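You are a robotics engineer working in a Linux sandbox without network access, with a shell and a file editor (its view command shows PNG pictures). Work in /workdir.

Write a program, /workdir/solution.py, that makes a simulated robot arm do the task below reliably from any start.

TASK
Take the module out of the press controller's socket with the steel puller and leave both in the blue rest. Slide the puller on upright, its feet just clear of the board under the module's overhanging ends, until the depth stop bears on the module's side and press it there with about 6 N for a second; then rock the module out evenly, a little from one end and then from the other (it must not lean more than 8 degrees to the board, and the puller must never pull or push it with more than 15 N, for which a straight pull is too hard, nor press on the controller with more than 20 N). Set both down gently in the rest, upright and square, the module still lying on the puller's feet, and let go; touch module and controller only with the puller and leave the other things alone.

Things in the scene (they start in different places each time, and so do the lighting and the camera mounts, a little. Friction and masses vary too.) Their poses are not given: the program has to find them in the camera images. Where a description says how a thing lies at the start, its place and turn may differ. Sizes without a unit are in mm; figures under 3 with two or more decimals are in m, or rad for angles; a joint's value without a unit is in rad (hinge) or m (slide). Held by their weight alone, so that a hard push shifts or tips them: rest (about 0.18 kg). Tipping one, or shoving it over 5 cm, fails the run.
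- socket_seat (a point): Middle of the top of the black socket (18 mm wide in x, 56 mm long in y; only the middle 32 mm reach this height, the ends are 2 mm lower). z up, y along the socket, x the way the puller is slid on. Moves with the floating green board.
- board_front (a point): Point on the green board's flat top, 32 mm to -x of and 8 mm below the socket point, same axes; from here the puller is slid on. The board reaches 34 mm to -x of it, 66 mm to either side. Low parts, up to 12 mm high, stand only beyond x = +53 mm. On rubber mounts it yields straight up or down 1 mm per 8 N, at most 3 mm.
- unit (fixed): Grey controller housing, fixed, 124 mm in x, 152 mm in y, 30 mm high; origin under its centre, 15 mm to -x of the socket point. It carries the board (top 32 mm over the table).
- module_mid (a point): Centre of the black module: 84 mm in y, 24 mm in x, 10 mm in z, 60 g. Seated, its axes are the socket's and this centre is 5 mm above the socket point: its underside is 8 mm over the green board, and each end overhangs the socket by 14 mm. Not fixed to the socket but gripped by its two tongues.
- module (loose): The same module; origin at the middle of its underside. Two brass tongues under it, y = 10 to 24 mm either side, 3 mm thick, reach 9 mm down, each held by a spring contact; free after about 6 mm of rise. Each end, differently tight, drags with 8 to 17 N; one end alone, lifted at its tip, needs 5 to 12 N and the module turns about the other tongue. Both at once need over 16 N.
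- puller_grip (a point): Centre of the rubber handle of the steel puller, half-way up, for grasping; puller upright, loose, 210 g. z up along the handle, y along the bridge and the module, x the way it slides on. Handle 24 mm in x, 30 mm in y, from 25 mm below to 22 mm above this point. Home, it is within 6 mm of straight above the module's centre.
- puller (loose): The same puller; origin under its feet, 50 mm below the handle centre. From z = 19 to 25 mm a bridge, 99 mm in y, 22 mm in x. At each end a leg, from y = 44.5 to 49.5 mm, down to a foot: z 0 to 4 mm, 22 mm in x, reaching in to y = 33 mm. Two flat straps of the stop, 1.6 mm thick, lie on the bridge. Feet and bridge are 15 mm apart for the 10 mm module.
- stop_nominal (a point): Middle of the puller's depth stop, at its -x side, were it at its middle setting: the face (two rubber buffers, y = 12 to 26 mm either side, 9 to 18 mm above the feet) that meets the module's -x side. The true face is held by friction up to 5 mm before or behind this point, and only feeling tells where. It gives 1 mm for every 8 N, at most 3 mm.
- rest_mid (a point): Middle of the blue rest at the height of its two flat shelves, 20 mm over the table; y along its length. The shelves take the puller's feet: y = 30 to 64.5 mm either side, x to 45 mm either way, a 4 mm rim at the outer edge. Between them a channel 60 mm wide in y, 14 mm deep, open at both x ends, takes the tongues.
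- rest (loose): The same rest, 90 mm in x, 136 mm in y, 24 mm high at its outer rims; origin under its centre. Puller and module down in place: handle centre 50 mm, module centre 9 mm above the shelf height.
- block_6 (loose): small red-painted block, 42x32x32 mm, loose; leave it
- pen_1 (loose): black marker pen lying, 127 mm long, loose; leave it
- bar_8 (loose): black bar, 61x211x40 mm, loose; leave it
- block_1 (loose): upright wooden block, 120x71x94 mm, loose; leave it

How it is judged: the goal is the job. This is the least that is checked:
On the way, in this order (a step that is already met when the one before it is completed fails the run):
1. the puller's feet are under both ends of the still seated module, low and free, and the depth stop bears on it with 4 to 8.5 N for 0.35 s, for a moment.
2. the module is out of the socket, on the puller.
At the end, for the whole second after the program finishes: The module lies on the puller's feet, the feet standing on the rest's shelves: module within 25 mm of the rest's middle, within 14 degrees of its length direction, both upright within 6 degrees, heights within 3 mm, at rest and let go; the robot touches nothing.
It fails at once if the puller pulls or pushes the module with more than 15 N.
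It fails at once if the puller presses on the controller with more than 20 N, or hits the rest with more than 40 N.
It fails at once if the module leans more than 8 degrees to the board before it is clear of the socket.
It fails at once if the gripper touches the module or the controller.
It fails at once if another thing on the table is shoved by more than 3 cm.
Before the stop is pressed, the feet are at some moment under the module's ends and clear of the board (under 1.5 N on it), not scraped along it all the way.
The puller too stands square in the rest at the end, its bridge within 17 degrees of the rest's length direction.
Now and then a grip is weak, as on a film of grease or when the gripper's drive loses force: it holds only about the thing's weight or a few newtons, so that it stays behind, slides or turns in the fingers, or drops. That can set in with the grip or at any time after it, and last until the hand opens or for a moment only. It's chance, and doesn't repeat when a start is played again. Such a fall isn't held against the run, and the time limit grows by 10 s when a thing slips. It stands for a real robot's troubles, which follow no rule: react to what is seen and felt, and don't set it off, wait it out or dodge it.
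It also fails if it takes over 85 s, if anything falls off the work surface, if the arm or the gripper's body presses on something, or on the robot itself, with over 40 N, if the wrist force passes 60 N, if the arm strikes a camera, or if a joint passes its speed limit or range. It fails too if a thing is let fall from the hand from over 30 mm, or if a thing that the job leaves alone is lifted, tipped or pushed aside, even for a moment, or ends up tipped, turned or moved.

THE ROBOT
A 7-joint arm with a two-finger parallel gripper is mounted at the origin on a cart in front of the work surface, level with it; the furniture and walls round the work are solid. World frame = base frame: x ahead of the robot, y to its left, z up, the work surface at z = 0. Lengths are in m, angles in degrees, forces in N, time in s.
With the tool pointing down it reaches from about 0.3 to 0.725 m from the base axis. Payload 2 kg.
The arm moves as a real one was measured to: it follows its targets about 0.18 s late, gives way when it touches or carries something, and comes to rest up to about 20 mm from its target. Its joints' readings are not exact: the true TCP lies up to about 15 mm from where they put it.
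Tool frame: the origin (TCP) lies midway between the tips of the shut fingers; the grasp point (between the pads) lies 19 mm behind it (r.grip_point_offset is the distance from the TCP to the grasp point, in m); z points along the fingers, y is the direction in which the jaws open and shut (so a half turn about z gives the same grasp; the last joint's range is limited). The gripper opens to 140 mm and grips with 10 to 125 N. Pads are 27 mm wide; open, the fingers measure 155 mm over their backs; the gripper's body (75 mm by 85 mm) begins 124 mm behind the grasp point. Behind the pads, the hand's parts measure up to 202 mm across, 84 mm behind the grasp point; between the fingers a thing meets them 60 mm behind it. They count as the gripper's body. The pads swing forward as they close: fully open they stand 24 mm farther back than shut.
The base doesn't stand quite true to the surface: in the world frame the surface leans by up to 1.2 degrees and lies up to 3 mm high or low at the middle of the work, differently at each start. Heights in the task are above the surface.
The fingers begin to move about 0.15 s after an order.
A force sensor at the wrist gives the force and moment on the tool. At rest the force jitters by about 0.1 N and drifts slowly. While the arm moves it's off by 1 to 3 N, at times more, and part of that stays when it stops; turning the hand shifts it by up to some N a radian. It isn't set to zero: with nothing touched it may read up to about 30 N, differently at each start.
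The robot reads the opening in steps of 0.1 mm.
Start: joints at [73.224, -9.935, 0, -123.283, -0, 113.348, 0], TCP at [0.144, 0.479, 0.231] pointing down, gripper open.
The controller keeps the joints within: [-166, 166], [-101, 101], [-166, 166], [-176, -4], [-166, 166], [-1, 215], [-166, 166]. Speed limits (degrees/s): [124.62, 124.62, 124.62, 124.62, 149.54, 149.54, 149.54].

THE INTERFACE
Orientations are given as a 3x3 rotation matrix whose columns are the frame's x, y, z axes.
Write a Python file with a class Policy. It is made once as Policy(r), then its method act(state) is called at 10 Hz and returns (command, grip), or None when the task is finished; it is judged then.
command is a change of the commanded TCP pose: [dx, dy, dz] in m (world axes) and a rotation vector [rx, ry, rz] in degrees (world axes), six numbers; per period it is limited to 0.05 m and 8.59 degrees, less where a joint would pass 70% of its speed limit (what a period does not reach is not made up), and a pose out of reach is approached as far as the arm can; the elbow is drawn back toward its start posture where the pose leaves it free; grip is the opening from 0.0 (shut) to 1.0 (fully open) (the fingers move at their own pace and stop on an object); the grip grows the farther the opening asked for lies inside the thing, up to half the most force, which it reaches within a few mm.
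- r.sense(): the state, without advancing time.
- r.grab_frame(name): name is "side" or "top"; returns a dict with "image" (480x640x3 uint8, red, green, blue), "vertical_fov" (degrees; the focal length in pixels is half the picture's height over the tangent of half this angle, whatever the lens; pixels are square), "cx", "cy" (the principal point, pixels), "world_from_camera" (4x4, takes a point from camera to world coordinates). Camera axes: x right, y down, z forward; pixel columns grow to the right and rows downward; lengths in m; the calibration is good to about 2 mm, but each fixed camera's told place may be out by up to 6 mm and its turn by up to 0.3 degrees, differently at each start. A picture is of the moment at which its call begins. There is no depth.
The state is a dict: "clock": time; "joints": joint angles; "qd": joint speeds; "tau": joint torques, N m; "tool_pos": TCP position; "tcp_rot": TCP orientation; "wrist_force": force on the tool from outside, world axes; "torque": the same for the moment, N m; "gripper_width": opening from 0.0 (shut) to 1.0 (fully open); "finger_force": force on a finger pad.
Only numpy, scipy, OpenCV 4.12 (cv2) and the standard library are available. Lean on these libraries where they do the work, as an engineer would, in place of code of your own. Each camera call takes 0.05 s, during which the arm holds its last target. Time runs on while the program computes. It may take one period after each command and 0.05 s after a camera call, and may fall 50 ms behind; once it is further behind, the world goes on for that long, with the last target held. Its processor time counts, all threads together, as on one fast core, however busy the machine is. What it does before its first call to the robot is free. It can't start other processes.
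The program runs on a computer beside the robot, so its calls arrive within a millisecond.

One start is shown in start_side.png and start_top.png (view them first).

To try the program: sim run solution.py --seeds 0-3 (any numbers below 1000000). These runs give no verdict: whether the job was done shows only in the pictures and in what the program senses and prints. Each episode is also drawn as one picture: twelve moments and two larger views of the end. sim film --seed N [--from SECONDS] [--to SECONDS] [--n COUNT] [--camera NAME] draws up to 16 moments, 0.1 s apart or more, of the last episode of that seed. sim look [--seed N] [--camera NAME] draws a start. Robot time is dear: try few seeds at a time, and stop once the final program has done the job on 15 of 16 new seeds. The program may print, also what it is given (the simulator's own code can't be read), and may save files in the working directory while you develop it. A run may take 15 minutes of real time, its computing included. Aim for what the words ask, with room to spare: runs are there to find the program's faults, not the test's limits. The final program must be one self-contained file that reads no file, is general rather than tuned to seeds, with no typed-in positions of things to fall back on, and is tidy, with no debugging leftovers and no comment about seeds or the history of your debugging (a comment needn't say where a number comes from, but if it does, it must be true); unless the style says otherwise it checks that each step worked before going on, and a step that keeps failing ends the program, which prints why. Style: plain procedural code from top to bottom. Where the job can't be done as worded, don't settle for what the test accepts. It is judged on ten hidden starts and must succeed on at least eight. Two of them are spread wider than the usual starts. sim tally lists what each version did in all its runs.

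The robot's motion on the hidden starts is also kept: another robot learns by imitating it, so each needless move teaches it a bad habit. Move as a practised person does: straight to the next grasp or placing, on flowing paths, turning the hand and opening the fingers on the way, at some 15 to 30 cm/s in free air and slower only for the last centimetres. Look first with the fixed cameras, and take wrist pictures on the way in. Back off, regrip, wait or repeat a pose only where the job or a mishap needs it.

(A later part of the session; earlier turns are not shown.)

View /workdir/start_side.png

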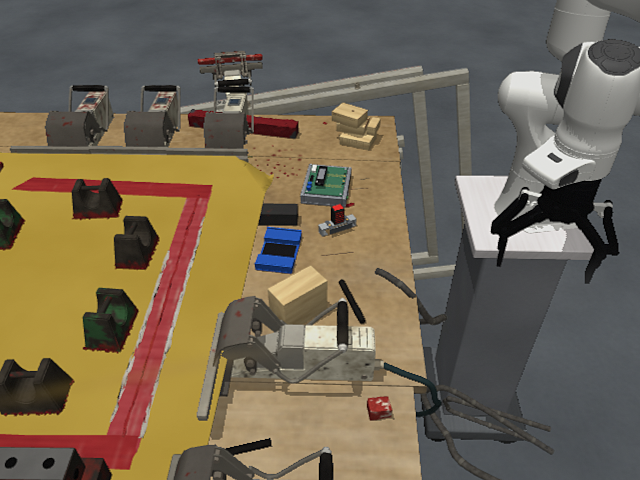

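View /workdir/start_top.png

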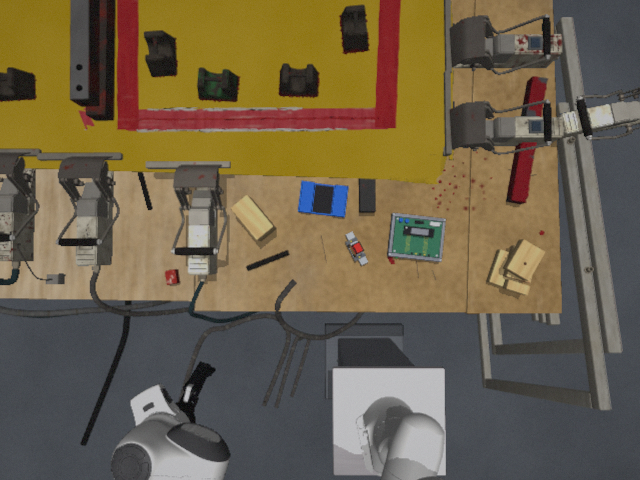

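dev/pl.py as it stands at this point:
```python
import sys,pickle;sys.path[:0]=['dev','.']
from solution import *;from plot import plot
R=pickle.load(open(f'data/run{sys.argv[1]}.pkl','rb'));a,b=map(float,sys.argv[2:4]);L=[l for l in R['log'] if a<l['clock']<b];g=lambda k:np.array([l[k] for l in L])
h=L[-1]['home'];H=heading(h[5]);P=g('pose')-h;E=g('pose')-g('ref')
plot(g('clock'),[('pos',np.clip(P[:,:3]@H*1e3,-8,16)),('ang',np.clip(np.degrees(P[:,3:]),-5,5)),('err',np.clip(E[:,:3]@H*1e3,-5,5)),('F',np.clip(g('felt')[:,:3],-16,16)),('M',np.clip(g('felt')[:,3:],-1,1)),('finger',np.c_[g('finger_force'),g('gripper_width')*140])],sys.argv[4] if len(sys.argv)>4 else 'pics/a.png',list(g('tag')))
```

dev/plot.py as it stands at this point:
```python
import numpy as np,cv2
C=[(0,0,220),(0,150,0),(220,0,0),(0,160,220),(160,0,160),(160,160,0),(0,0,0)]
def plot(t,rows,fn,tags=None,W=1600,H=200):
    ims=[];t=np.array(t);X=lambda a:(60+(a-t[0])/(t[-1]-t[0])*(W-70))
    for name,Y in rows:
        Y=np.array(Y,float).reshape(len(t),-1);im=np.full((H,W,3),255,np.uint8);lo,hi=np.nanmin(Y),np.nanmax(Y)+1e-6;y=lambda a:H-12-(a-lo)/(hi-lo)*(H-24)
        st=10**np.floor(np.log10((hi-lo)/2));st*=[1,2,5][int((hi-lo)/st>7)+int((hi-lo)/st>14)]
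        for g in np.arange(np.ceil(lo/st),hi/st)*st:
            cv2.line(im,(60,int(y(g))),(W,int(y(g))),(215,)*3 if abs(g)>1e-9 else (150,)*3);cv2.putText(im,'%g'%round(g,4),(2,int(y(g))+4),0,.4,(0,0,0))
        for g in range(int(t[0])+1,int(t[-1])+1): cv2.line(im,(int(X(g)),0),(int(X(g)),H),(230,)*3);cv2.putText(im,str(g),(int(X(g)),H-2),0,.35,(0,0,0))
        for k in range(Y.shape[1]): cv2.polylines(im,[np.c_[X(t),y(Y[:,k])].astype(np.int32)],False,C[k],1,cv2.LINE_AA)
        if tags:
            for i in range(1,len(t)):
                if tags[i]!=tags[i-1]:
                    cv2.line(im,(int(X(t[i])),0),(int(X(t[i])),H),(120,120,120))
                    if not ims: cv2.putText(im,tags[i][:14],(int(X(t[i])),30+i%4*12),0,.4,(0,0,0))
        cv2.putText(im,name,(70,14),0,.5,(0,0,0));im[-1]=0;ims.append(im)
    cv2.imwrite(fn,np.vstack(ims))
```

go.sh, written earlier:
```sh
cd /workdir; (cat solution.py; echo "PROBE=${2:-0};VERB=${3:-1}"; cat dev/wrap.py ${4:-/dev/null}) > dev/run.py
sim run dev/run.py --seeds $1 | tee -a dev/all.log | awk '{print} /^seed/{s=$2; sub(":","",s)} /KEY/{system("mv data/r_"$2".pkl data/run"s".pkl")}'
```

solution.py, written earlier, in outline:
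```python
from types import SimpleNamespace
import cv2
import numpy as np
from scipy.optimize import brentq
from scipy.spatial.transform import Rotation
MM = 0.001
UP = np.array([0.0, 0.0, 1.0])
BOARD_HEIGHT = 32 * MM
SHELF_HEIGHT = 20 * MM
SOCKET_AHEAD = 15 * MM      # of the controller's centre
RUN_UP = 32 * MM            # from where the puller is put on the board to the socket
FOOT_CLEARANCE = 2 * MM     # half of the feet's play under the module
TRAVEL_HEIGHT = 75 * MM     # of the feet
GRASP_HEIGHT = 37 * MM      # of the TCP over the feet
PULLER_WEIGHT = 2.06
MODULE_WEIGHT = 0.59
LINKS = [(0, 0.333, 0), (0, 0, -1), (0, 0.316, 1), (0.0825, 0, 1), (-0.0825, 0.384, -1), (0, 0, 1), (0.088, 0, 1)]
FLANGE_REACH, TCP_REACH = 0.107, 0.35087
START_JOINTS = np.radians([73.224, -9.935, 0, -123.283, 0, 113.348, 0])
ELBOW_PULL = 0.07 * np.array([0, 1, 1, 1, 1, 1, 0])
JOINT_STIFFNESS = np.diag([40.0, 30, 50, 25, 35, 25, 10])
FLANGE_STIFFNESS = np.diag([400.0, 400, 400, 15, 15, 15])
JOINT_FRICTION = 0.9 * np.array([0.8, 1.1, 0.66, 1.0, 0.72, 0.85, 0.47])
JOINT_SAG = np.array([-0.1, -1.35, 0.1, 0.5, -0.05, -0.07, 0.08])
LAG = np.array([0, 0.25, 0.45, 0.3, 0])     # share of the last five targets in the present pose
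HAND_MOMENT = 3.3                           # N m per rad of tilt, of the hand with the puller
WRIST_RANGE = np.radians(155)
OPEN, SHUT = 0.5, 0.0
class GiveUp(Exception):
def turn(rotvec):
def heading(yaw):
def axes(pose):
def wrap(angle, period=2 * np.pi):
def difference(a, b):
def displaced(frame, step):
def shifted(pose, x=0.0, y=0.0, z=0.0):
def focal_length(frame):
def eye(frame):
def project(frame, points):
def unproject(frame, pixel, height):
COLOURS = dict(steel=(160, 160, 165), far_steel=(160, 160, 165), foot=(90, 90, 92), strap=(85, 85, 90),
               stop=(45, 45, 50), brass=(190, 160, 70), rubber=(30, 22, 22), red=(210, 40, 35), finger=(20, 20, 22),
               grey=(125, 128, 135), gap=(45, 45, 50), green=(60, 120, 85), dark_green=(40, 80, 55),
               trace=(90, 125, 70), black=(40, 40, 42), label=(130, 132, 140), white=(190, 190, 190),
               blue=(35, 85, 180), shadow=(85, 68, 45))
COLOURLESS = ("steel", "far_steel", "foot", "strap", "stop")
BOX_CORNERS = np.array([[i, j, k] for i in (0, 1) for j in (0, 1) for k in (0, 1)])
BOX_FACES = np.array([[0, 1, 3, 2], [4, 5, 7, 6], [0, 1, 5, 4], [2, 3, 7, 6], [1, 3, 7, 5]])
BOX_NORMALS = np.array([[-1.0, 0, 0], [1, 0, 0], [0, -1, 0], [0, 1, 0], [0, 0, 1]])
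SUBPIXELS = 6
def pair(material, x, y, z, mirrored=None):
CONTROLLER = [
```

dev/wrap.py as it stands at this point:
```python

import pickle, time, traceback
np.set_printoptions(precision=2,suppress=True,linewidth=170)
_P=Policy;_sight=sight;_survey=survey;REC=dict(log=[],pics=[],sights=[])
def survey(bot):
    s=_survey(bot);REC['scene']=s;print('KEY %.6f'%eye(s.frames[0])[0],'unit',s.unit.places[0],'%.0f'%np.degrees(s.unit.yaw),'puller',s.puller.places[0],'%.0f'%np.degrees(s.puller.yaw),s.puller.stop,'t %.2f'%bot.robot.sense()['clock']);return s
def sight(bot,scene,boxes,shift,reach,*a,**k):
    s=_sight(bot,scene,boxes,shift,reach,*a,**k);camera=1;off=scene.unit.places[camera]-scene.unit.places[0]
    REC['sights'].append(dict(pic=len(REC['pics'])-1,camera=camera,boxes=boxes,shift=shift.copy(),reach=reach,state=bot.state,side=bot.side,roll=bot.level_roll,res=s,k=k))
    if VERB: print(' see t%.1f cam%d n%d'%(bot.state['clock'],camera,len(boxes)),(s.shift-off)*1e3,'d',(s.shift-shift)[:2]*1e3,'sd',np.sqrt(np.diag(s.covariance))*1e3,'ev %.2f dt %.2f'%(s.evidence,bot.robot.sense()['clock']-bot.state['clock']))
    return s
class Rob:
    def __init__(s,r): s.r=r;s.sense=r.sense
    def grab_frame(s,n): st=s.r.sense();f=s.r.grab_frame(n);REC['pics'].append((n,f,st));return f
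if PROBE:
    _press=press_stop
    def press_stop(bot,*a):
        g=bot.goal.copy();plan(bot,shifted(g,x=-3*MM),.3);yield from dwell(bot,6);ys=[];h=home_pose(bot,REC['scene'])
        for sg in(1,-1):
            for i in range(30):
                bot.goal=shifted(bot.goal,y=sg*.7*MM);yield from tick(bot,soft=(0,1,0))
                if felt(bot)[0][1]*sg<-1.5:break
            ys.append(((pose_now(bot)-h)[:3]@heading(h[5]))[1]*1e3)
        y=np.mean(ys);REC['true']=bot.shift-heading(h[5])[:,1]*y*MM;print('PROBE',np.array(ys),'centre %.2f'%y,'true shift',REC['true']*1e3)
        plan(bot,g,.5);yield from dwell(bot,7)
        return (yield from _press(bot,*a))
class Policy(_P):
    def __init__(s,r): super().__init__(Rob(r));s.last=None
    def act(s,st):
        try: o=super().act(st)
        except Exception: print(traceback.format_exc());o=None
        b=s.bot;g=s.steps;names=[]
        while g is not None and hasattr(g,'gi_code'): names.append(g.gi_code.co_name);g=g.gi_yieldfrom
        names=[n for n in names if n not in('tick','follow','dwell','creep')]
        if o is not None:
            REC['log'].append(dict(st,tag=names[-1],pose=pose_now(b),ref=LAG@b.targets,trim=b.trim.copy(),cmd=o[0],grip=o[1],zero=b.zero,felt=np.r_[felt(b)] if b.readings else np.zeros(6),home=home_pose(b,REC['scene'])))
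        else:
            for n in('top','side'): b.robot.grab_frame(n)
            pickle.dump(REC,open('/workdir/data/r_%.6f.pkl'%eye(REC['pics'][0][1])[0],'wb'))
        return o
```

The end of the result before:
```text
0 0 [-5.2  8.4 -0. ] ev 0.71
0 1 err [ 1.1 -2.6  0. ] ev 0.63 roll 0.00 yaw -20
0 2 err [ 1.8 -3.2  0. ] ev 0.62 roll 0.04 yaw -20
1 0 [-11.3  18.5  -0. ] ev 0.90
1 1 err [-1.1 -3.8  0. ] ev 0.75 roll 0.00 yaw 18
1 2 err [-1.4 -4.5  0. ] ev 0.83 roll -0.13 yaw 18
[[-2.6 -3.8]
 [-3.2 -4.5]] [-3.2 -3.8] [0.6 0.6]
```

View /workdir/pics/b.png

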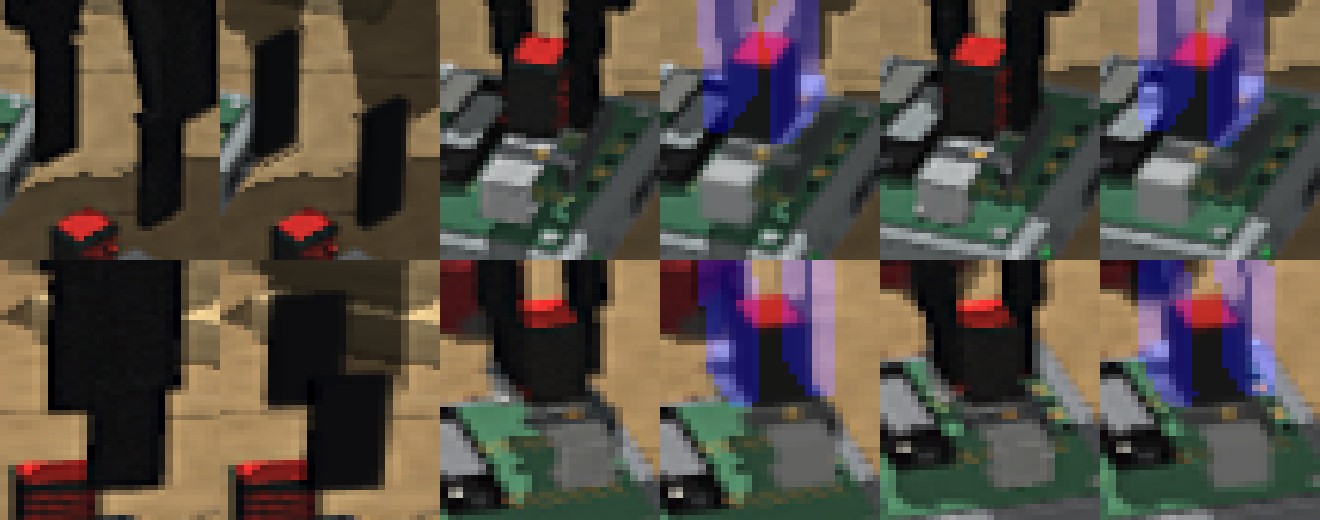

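```bash
cd /workdir; sed -i "s/,'sd',np.sqrt(np.diag(s.covariance))\*1e3//" dev/wrap.py; bash dev/go.sh 2-7 1; python3 dev/sv.py 2 3 4 5 6 7; python3 dev/pl.py 2 8 30
```

View /workdir/pics/b.png

View /workdir/pics/a.png

```text
seed 2: ran (13.6 s, 0.3 s of it while the program computed)
  peaks (forces smoothed over 0.04 s; joint_speed as a share of its limit): {'wrist_N': 2.87, 'joint_speed': 0.48}
  printed:
    KEY 0.440443 unit [ 0.57 -0.16  0.  ] 14 puller [0.49 0.   0.  ] 160 -13 t 0.40
     see t3.5 cam1 n2 [-3.58  2.24 -0.  ] d [-3.87  6.97] ev 0.68 dt 0.05
     see t8.9 cam1 n13 [  1.28 -26.64  -2.45] d [  5.2  -30.48] ev -0.25 dt 0.05
    Giving up: the puller's feet found nothing to stand on
seed 3: ran (30.73 s, 0.28 s of it while the program computed)
  peaks (forces smoothed over 0.04 s; joint_speed as a share of its limit): {'wrist_N': 12.58, 'joint_speed': 0.45}
  printed:
    KEY 0.433004 unit [ 0.58 -0.09  0.  ] 3 puller [ 0.45 -0.07  0.  ] 51 -11 t 0.38
     see t3.7 cam1 n2 [-8.39  3.03 -0.  ] d [-8.04 -1.1 ] ev 0.75 dt 0.05
     see t7.3 cam1 n13 [-6.98  3.52  0.46] d [1.04 3.97] ev 0.79 dt 0.05
     see t10.3 cam1 n13 [-6.8  -0.13 -0.08] d [ 0.03 -1.68] ev 0.82 dt 0.05
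    slide -0.00039318702509186096 [-2.14 -0.07  0.57] [ 0.02 -0.05 -0.03]
    PROBE [ 2.24 -3.2 ] centre -0.48 true shift [-6.83  0.35 -0.08]
seed 4: ran (31.22 s, 0.37 s of it while the program computed)
  peaks (forces smoothed over 0.04 s; joint_speed as a share of its limit): {'wrist_N': 11.68, 'joint_speed': 0.67}
  printed:
    KEY 0.477334 unit [0.58 0.18 0.  ] -17 puller [ 0.45 -0.03  0.  ] 83 -11 t 0.47
     see t3.7 cam1 n2 [-12.69  16.38  -0.  ] d [-14.7   18.66] ev 0.52 dt 0.05
     see t8.3 cam1 n13 [-17.21   3.59  -6.38] d [-2.07 -6.43] ev 0.73 dt 0.05
     see t10.4 cam1 n13 [-16.98   6.    -3.9 ] d [ 0.39 -0.08] ev 0.63 dt 0.05
    slide 0.0006592300058346727 [-2.5   0.11  0.67] [ 0.03 -0.08 -0.04]
    PROBE [ 2.49 -2.81] centre -0.16 true shift [-16.93   6.16  -3.9 ]
seed 5: ran (30.25 s, 0.3 s of it while the program computed)
  peaks (forces smoothed over 0.04 s; joint_speed as a share of its limit): {'wrist_N': 12.3, 'joint_speed': 0.68}
  printed:
    KEY 0.436217 unit [ 0.54 -0.2   0.  ] -9 puller [ 0.53 -0.03  0.  ] -78 -9 t 0.40
     see t3.8 cam1 n2 [-10.95   2.93  -0.  ] d [-10.19   6.07] ev 0.86 dt 0.05
     see t7.8 cam1 n13 [-8.9   6.41 -2.21] d [1.26 3.26] ev 0.69 dt 0.05
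     see t10.9 cam1 n13 [-8.63 10.85  0.75] d [0.25 6.18] ev 0.77 dt 0.05
    slide -0.0016974833109763001 [-2.71 -0.1   1.01] [ 0.06 -0.06  0.02]
    PROBE [ 0.98 -4.59] centre -1.80 true shift [-8.35 12.63  0.75]
seed 6: ran (31.12 s, 0.27 s of it while the program computed)
  peaks (forces smoothed over 0.04 s; joint_speed as a share of its limit): {'wrist_N': 12.94, 'joint_speed': 0.7}
  printed:
    KEY 0.463406 unit [ 0.59 -0.24  0.  ] 16 puller [ 0.51 -0.    0.  ] -74 -15 t 0.37
     see t3.6 cam1 n2 [-6.27  6.72  0.  ] d [-7.64  7.26] ev 0.86 dt 0.05
     see t8.0 cam1 n13 [-3.81  1.54 -2.58] d [ 3.83 -2.37] ev 0.77 dt 0.05
     see t11.1 cam1 n13 [-4.68  5.99 -0.67] d [-0.8   3.03] ev 0.80 dt 0.05
    slide 0.0035973896985826044 [-2.59  0.3   0.52] [-0.08 -0.15 -0.02]
    PROBE [ 0.79 -4.48] centre -1.85 true shift [-5.18  7.76 -0.67]
seed 7: ran (31.32 s, 0.27 s of it while the program computed)
  peaks (forces smoothed over 0.04 s; joint_speed as a share of its limit): {'wrist_N': 12.64, 'joint_speed': 0.64}
  printed:
    KEY 0.447606 unit [ 0.45 -0.11  0.  ] -11 puller [0.42 0.05 0.  ] -115 -11 t 0.37
     see t3.2 cam1 n2 [-6.25  5.84  0.  ] d [-6.53  6.36] ev 0.52 dt 0.05
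     see t7.8 cam1 n13 [-6.52  5.49 -2.12] d [0.16 1.76] ev 0.60 dt 0.05
     see t11.3 cam1 n13 [-5.87 10.42  0.62] d [0.69 5.83] ev 0.72 dt 0.05
    slide 0.0003358670266100313 [-2.19 -0.02  0.7 ] [ 0.01 -0.13  0.  ]
    PROBE [ 2.45 -2.98] centre -0.26 true shift [-5.82 10.68  0.62]
seed 2 drawn, picture: /workdir/pics/film_26_2.png
seed 3 drawn, picture: /workdir/pics/film_26_3.png
seed 4 drawn, picture: /workdir/pics/film_26_4.png
seed 5 drawn, picture: /workdir/pics/film_26_5.png
seed 6 drawn, picture: /workdir/pics/film_26_6.png
seed 7 drawn, picture: /workdir/pics/film_26_7.png
6 run
2 0 [-3.9  7.  -0. ] ev 0.68
2 1 [  0.3 -46.4  -2.5] ev -0.16
3 0 [-8.  -1.1 -0. ] ev 0.75
3 1 err [0.  2.4 0. ] ev 0.79 roll 0.00 yaw 3
3 2 err [ 0.  -0.5  0. ] ev 0.82 roll 1.43 yaw 3
4 0 [-14.7  18.7  -0. ] ev 0.52
4 1 err [-0.5  0.1  0. ] ev 0.73 roll 0.00 yaw -17
4 2 err [ 0.  -0.2  0. ] ev 0.63 roll 0.01 yaw -17
5 0 [-10.2   6.1  -0. ] ev 0.86
5 1 err [-0.3 -1.8  0. ] ev 0.69 roll 0.00 yaw -9
5 2 err [-0.  -1.8  0. ] ev 0.77 roll -1.39 yaw -9
6 0 [-7.6  7.3  0. ] ev 0.86
6 1 err [ 0.3 -3.5  0. ] ev 0.77 roll 0.00 yaw 16
6 2 err [-0.  -1.8  0. ] ev 0.80 roll -1.55 yaw 16
7 0 [-6.5  6.4  0. ] ev 0.52
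7 1 err [-0.3 -1.4  0. ] ev 0.60 roll 0.00 yaw -11
7 2 err [ 0.  -0.3 -0. ] ev 0.72 roll -2.08 yaw -11
[[ 2.4  0.1 -1.8 -3.5 -1.4]
 [-0.5 -0.2 -1.8 -1.8 -0.3]] [-0.8 -0.9] [2.  0.8]
Traceback (most recent call last):
  File "/workdir/dev/sv.py", line 20, in <module>
    cv2.imwrite('pics/b.png',np.vstack([np.hstack(tiles[i:i+3]) for i in range(0,min(len(tiles),18),3)]))
                             ~~~~~~~~~^^^^^^^^^^^^^^^^^^^^^^^^^^^^^^^^^^^^^^^^^^^^^^^^^^^^^^^^^^^^^^^^^^
ValueError: all the input array dimensions except for the concatenation axis must match exactly, but along dimension 1, the array at index 0 has size 1320 and the array at index 5 has size 880
```

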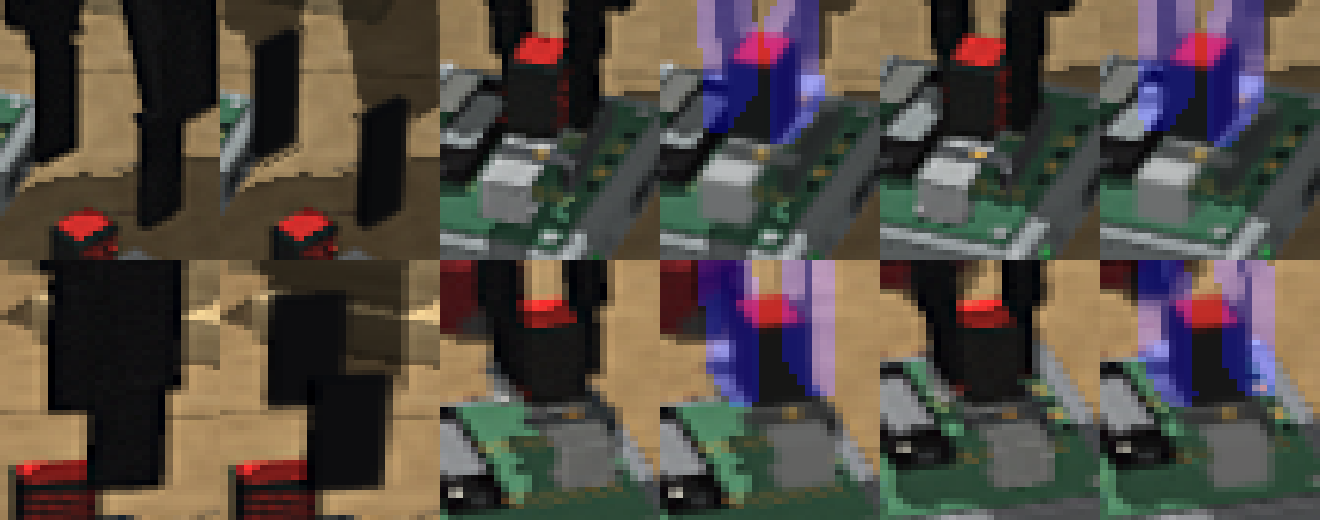

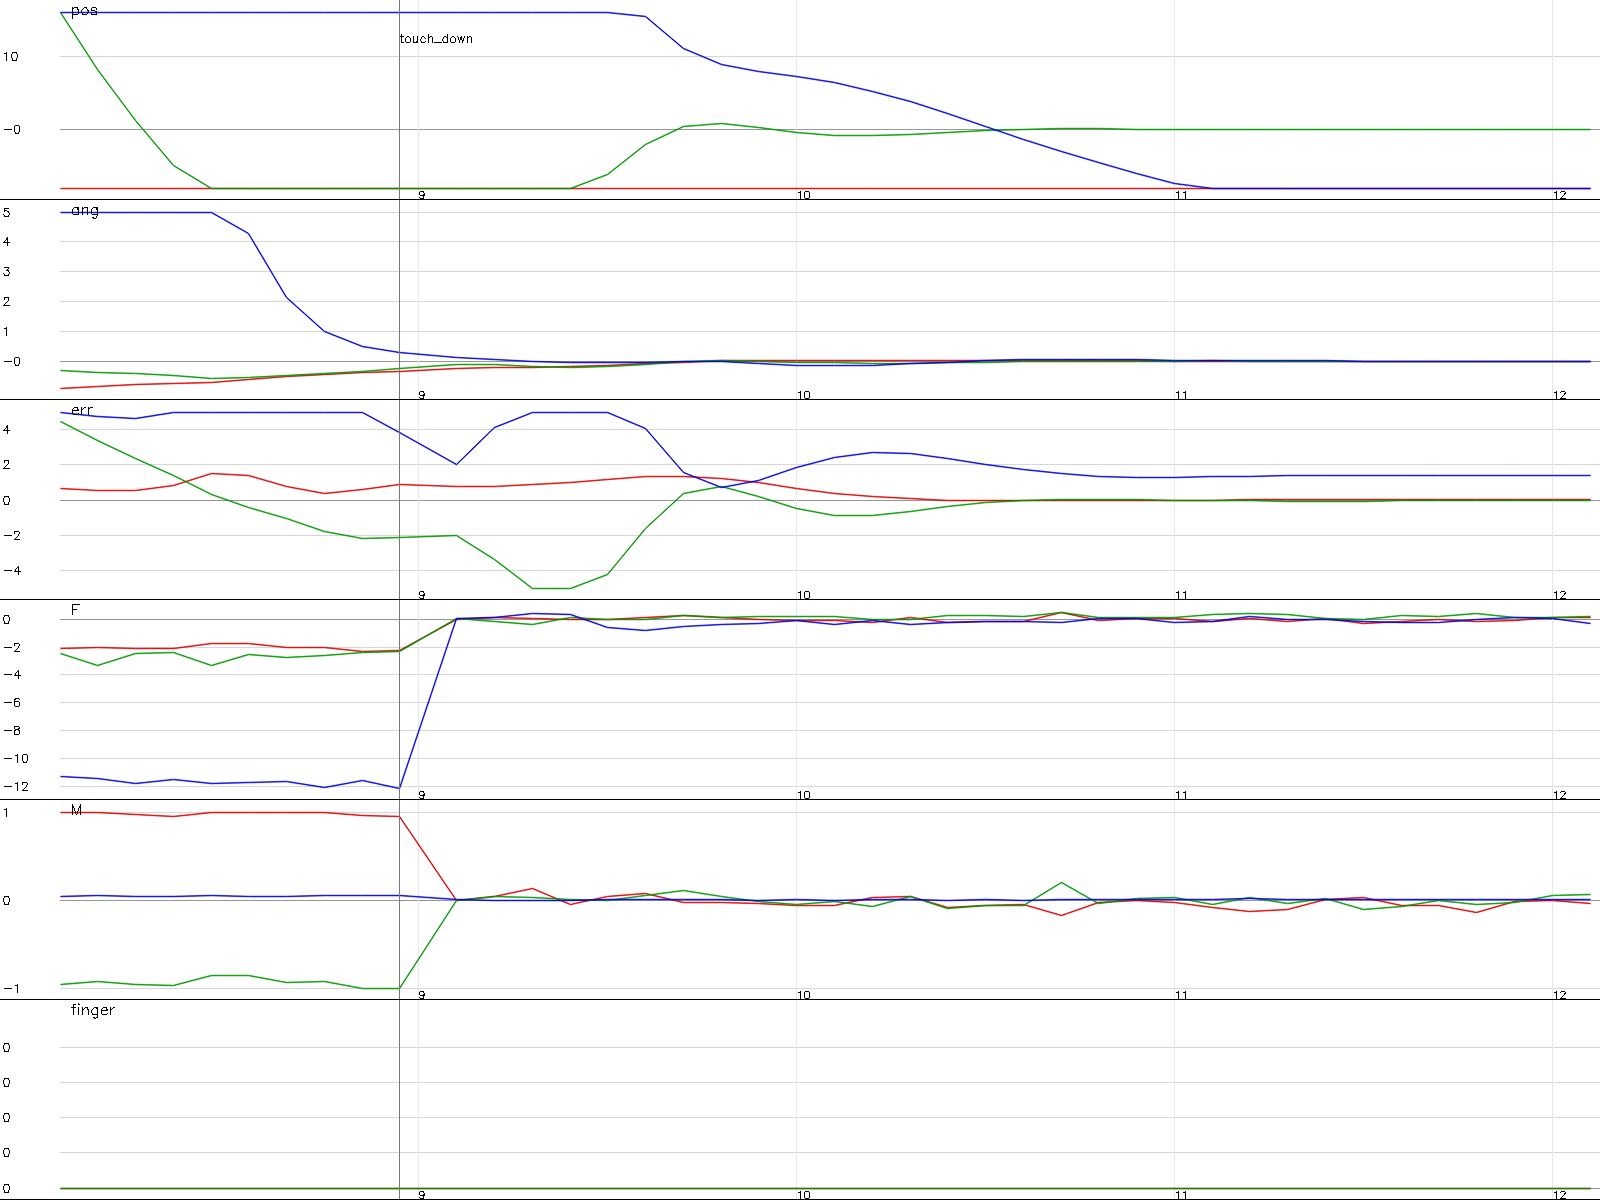

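```bash
cd /workdir; cat > dev/tb.py <<'E'
import sys,pickle,numpy as np
np.set_printoptions(precision=1,suppress=True,linewidth=170)
R=pickle.load(open(f'data/run{sys.argv[1]}.pkl','rb'));a,b=map(float,sys.argv[2:4])
for l in R['log']:
    if a<l['clock']<b: print('%.2f'%l['clock'],l['tag'],l['pose'][:3]*1e3,np.degrees(l['pose'][3:]),l['felt'][:3],l['felt'][3:]*100,'%.1f %.1f'%(l['finger_force'],l['gripper_width']*140))
E
cat > dev/rk.py <<'E'
import sys,pickle;sys.path[:0]=['dev','.']
from solution import *;from plot import plot
o=[]
for s in sys.argv[2:]:
    R=pickle.load(open(f'data/run{s}.pkl','rb'));I=[i for i,l in enumerate(R['log']) if l['tag'] in sys.argv[1].split(',')];L=R['log'][I[0]-4:I[-1]+8];g=lambda k:np.array([l[k] for l in L])
    h=R['log'][I[-1]]['home'];H=heading(h[5]);P=g('pose')-h
    plot(g('clock'),[('pos '+s,np.clip(P[:,:3]@H*1e3,-6,18)),('ang',np.clip(np.degrees(P[:,3:]),-5,5)),('F',np.clip(g('felt')[:,:3],-16,16)),('M',np.clip(g('felt')[:,3:],-1,1))],'pics/a.png',list(g('tag')),W=600,H=180);o.append(cv2.imread('pics/a.png'))
o+=[o[0]*0]*(-len(o)%3);cv2.imwrite('pics/a.png',np.vstack([np.hstack(o[i:i+3]) for i in range(0,len(o),3)]))
E
python3 dev/tb.py 2 4.2 7.6; python3 dev/rk.py level_on_board,slide_on 3 4 5 6 7; cp pics/a.png pics/c.png; python3 dev/rk.py rock_out 3 4 5 6 7
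```

View /workdir/pics/film_26_2.png

View /workdir/pics/a.png

View /workdir/pics/c.png

```text
4.25 grasp_puller [489.2   0.7  28.7] [ -0.3   0.1 159.6] [ -1.    3.  -11.8] [-113.6  -55.6   -4. ] 0.0 70.1
4.35 grasp_puller [489.    0.5  18.5] [ -0.1   0.  159.6] [ -0.5   3.  -12.2] [-115.3  -39.3   -4. ] 0.0 70.1
4.45 grasp_puller [488.7   0.3   9.9] [  0.   -0.1 159.6] [ -0.6   2.6 -12.1] [-98.1 -44.5  -4.6] 0.0 70.1
4.55 grasp_puller [488.4  -0.2   3.9] [  0.2  -0.2 159.6] [ -0.8   2.8 -12.3] [-104.   -52.    -6.7] 0.0 70.1
4.65 grasp_puller [488.2  -0.8   1. ] [  0.4  -0.2 159.6] [ -1.1   3.2 -12.3] [-114.8  -63.    -5. ] 0.0 70.1
4.75 grasp_puller [488.3  -0.9   0.8] [  0.3  -0.2 159.6] [ -0.8   3.  -11.9] [-108.8  -50.8   -4.9] 0.0 60.1
4.85 grasp_puller [488.4  -1.    1. ] [  0.3  -0.2 159.5] [ -1.1   2.9 -12.1] [-105.8  -61.7   -5.4] 0.0 35.2
4.95 grasp_puller [489.4  -0.9   2.1] [  0.1  -0.1 159.5] [ -0.9   2.7 -13.5] [-110.2  -45.3   -5.8] 60.9 21.6
5.05 grasp_puller [488.9  -0.7   1.9] [  0.1  -0.1 159.5] [ -0.6   3.1 -13.8] [-114.9  -42.3   -5. ] 60.9 21.6
5.15 grasp_puller [488.8  -0.5   1.7] [  0.   -0.1 159.5] [ -1.    3.2 -13.3] [-120.4  -51.9   -5. ] 45.2 22.3
5.25 grasp_puller [488.6  -0.5   1.6] [  0.   -0.2 159.5] [ -0.8   3.1 -12.9] [-113.9  -47.6   -5.9] 23.6 23.0
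5.35 grasp_puller [488.6  -0.4   1.6] [  0.   -0.2 159.5] [ -0.7   3.1 -12.8] [-113.2  -46.2   -5.6] 23.3 23.2
5.45 carry [488.6  -0.4   1.6] [  0.   -0.2 159.6] [ -1.   -3.2 -13.1] [129.3 -17.4  -5. ] 23.3 23.2
5.55 carry [488.6  -0.4   1.6] [  0.   -0.2 159.6] [ -1.2  -3.2 -13.6] [129.4 -26.6  -5.4] 23.3 23.2
5.65 carry [489.2  -0.    2.5] [ -0.   -0.1 159.7] [ -1.   -2.8 -14.5] [116.  -23.5  -4.6] 22.8 23.2
5.75 carry [489.7   0.5   6.3] [ -0.1  -0.  159.8] [ -1.2  -3.3 -14.5] [134.7 -28.3  -4.6] 20.8 23.2
5.85 carry [490.6   1.   14.5] [ -0.   -0.1 159.8] [ -1.5  -3.3 -14.1] [136.  -37.9  -4.5] 17.2 23.0
5.95 carry [491.6   1.4  26.9] [ -0.1  -0.2 159.8] [ -1.3  -2.9 -14.4] [120.1 -31.5  -4.4] 21.0 22.5
6.05 carry [493.1   1.7  42.2] [ -0.2  -0.1 159.8] [ -1.6  -2.5 -11.2] [106.  -48.6  -4.1] 0.0 1.6
6.15 carry [494.5   1.7  58.8] [ -0.3   0.1 159.5] [ -0.9  -2.2 -11.5] [ 95.2 -20.7  -3.5] 0.0 0.0
6.25 carry [495.1   0.9  73. ] [ -0.5   0.3 158.5] [ -1.3  -3.3 -11. ] [141.9 -37.9  -2.4] 0.0 0.0
6.35 carry [495.5  -1.3  82.6] [ -0.7   0.5 156.5] [ -1.2  -1.9 -10.7] [ 83.8 -34.1  -2.4] 0.0 0.0
6.45 carry [496.8  -4.8  86.2] [ -0.8   0.6 153.6] [ -0.5  -3.  -10.7] [126.1 -20.3  -1.6] 0.0 0.0
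6.55 carry [497.1  -9.7  85.7] [ -0.8   0.6 149.7] [ -0.7  -2.9 -11.9] [126.6 -17.4  -0.7] 0.0 0.0
6.65 carry [497.4 -15.5  84.4] [ -0.7   0.5 145. ] [ -1.6  -3.2 -12.7] [137.3 -52.7  -1.3] 0.0 0.0
6.75 carry [498.8 -22.4  83.6] [ -0.6   0.4 139.6] [ -0.6  -2.7 -11.9] [118.1 -12.2  -1.5] 0.0 0.0
6.85 carry [501.2 -30.   83.2] [ -0.6   0.4 133.6] [ -0.9  -3.  -11.5] [132.9 -27.9  -1. ] 0.0 0.0
6.95 carry [504.4 -38.3  83.1] [ -0.6   0.5 126.9] [ -1.2  -2.9 -11.7] [127.3 -39.5  -0.6] 0.0 0.0
7.05 carry [507.8 -47.2  83.1] [ -0.7   0.6 119.8] [ -1.4  -2.6 -11.8] [116.  -49.5  -0.5] 0.0 0.0
7.15 carry [511.1 -56.3  83.1] [ -0.7   0.6 112.2] [ -0.8  -3.2 -11.2] [139.  -28.4   0.2] 0.0 0.0
7.25 carry [514.5 -65.4  83.1] [ -0.8   0.5 104.4] [ -2.   -3.2 -11.5] [138.5 -77.3   0.8] 0.0 0.0
7.35 carry [517.9 -74.7  83.1] [-0.9  0.4 96.4] [ -2.4  -2.6 -11.9] [113.  -93.9   0.9] 0.0 0.0
7.45 carry [521.4 -83.9  83.1] [-1.   0.3 88.2] [ -1.8  -3.4 -11.7] [145.7 -74.9   2.2] 0.0 0.0
7.55 carry [524.9 -93.1  83.1] [-1.   0.2 80.1] [ -1.5  -3.2 -11.4] [134.4 -66.4   2.1] 0.0 0.0
```

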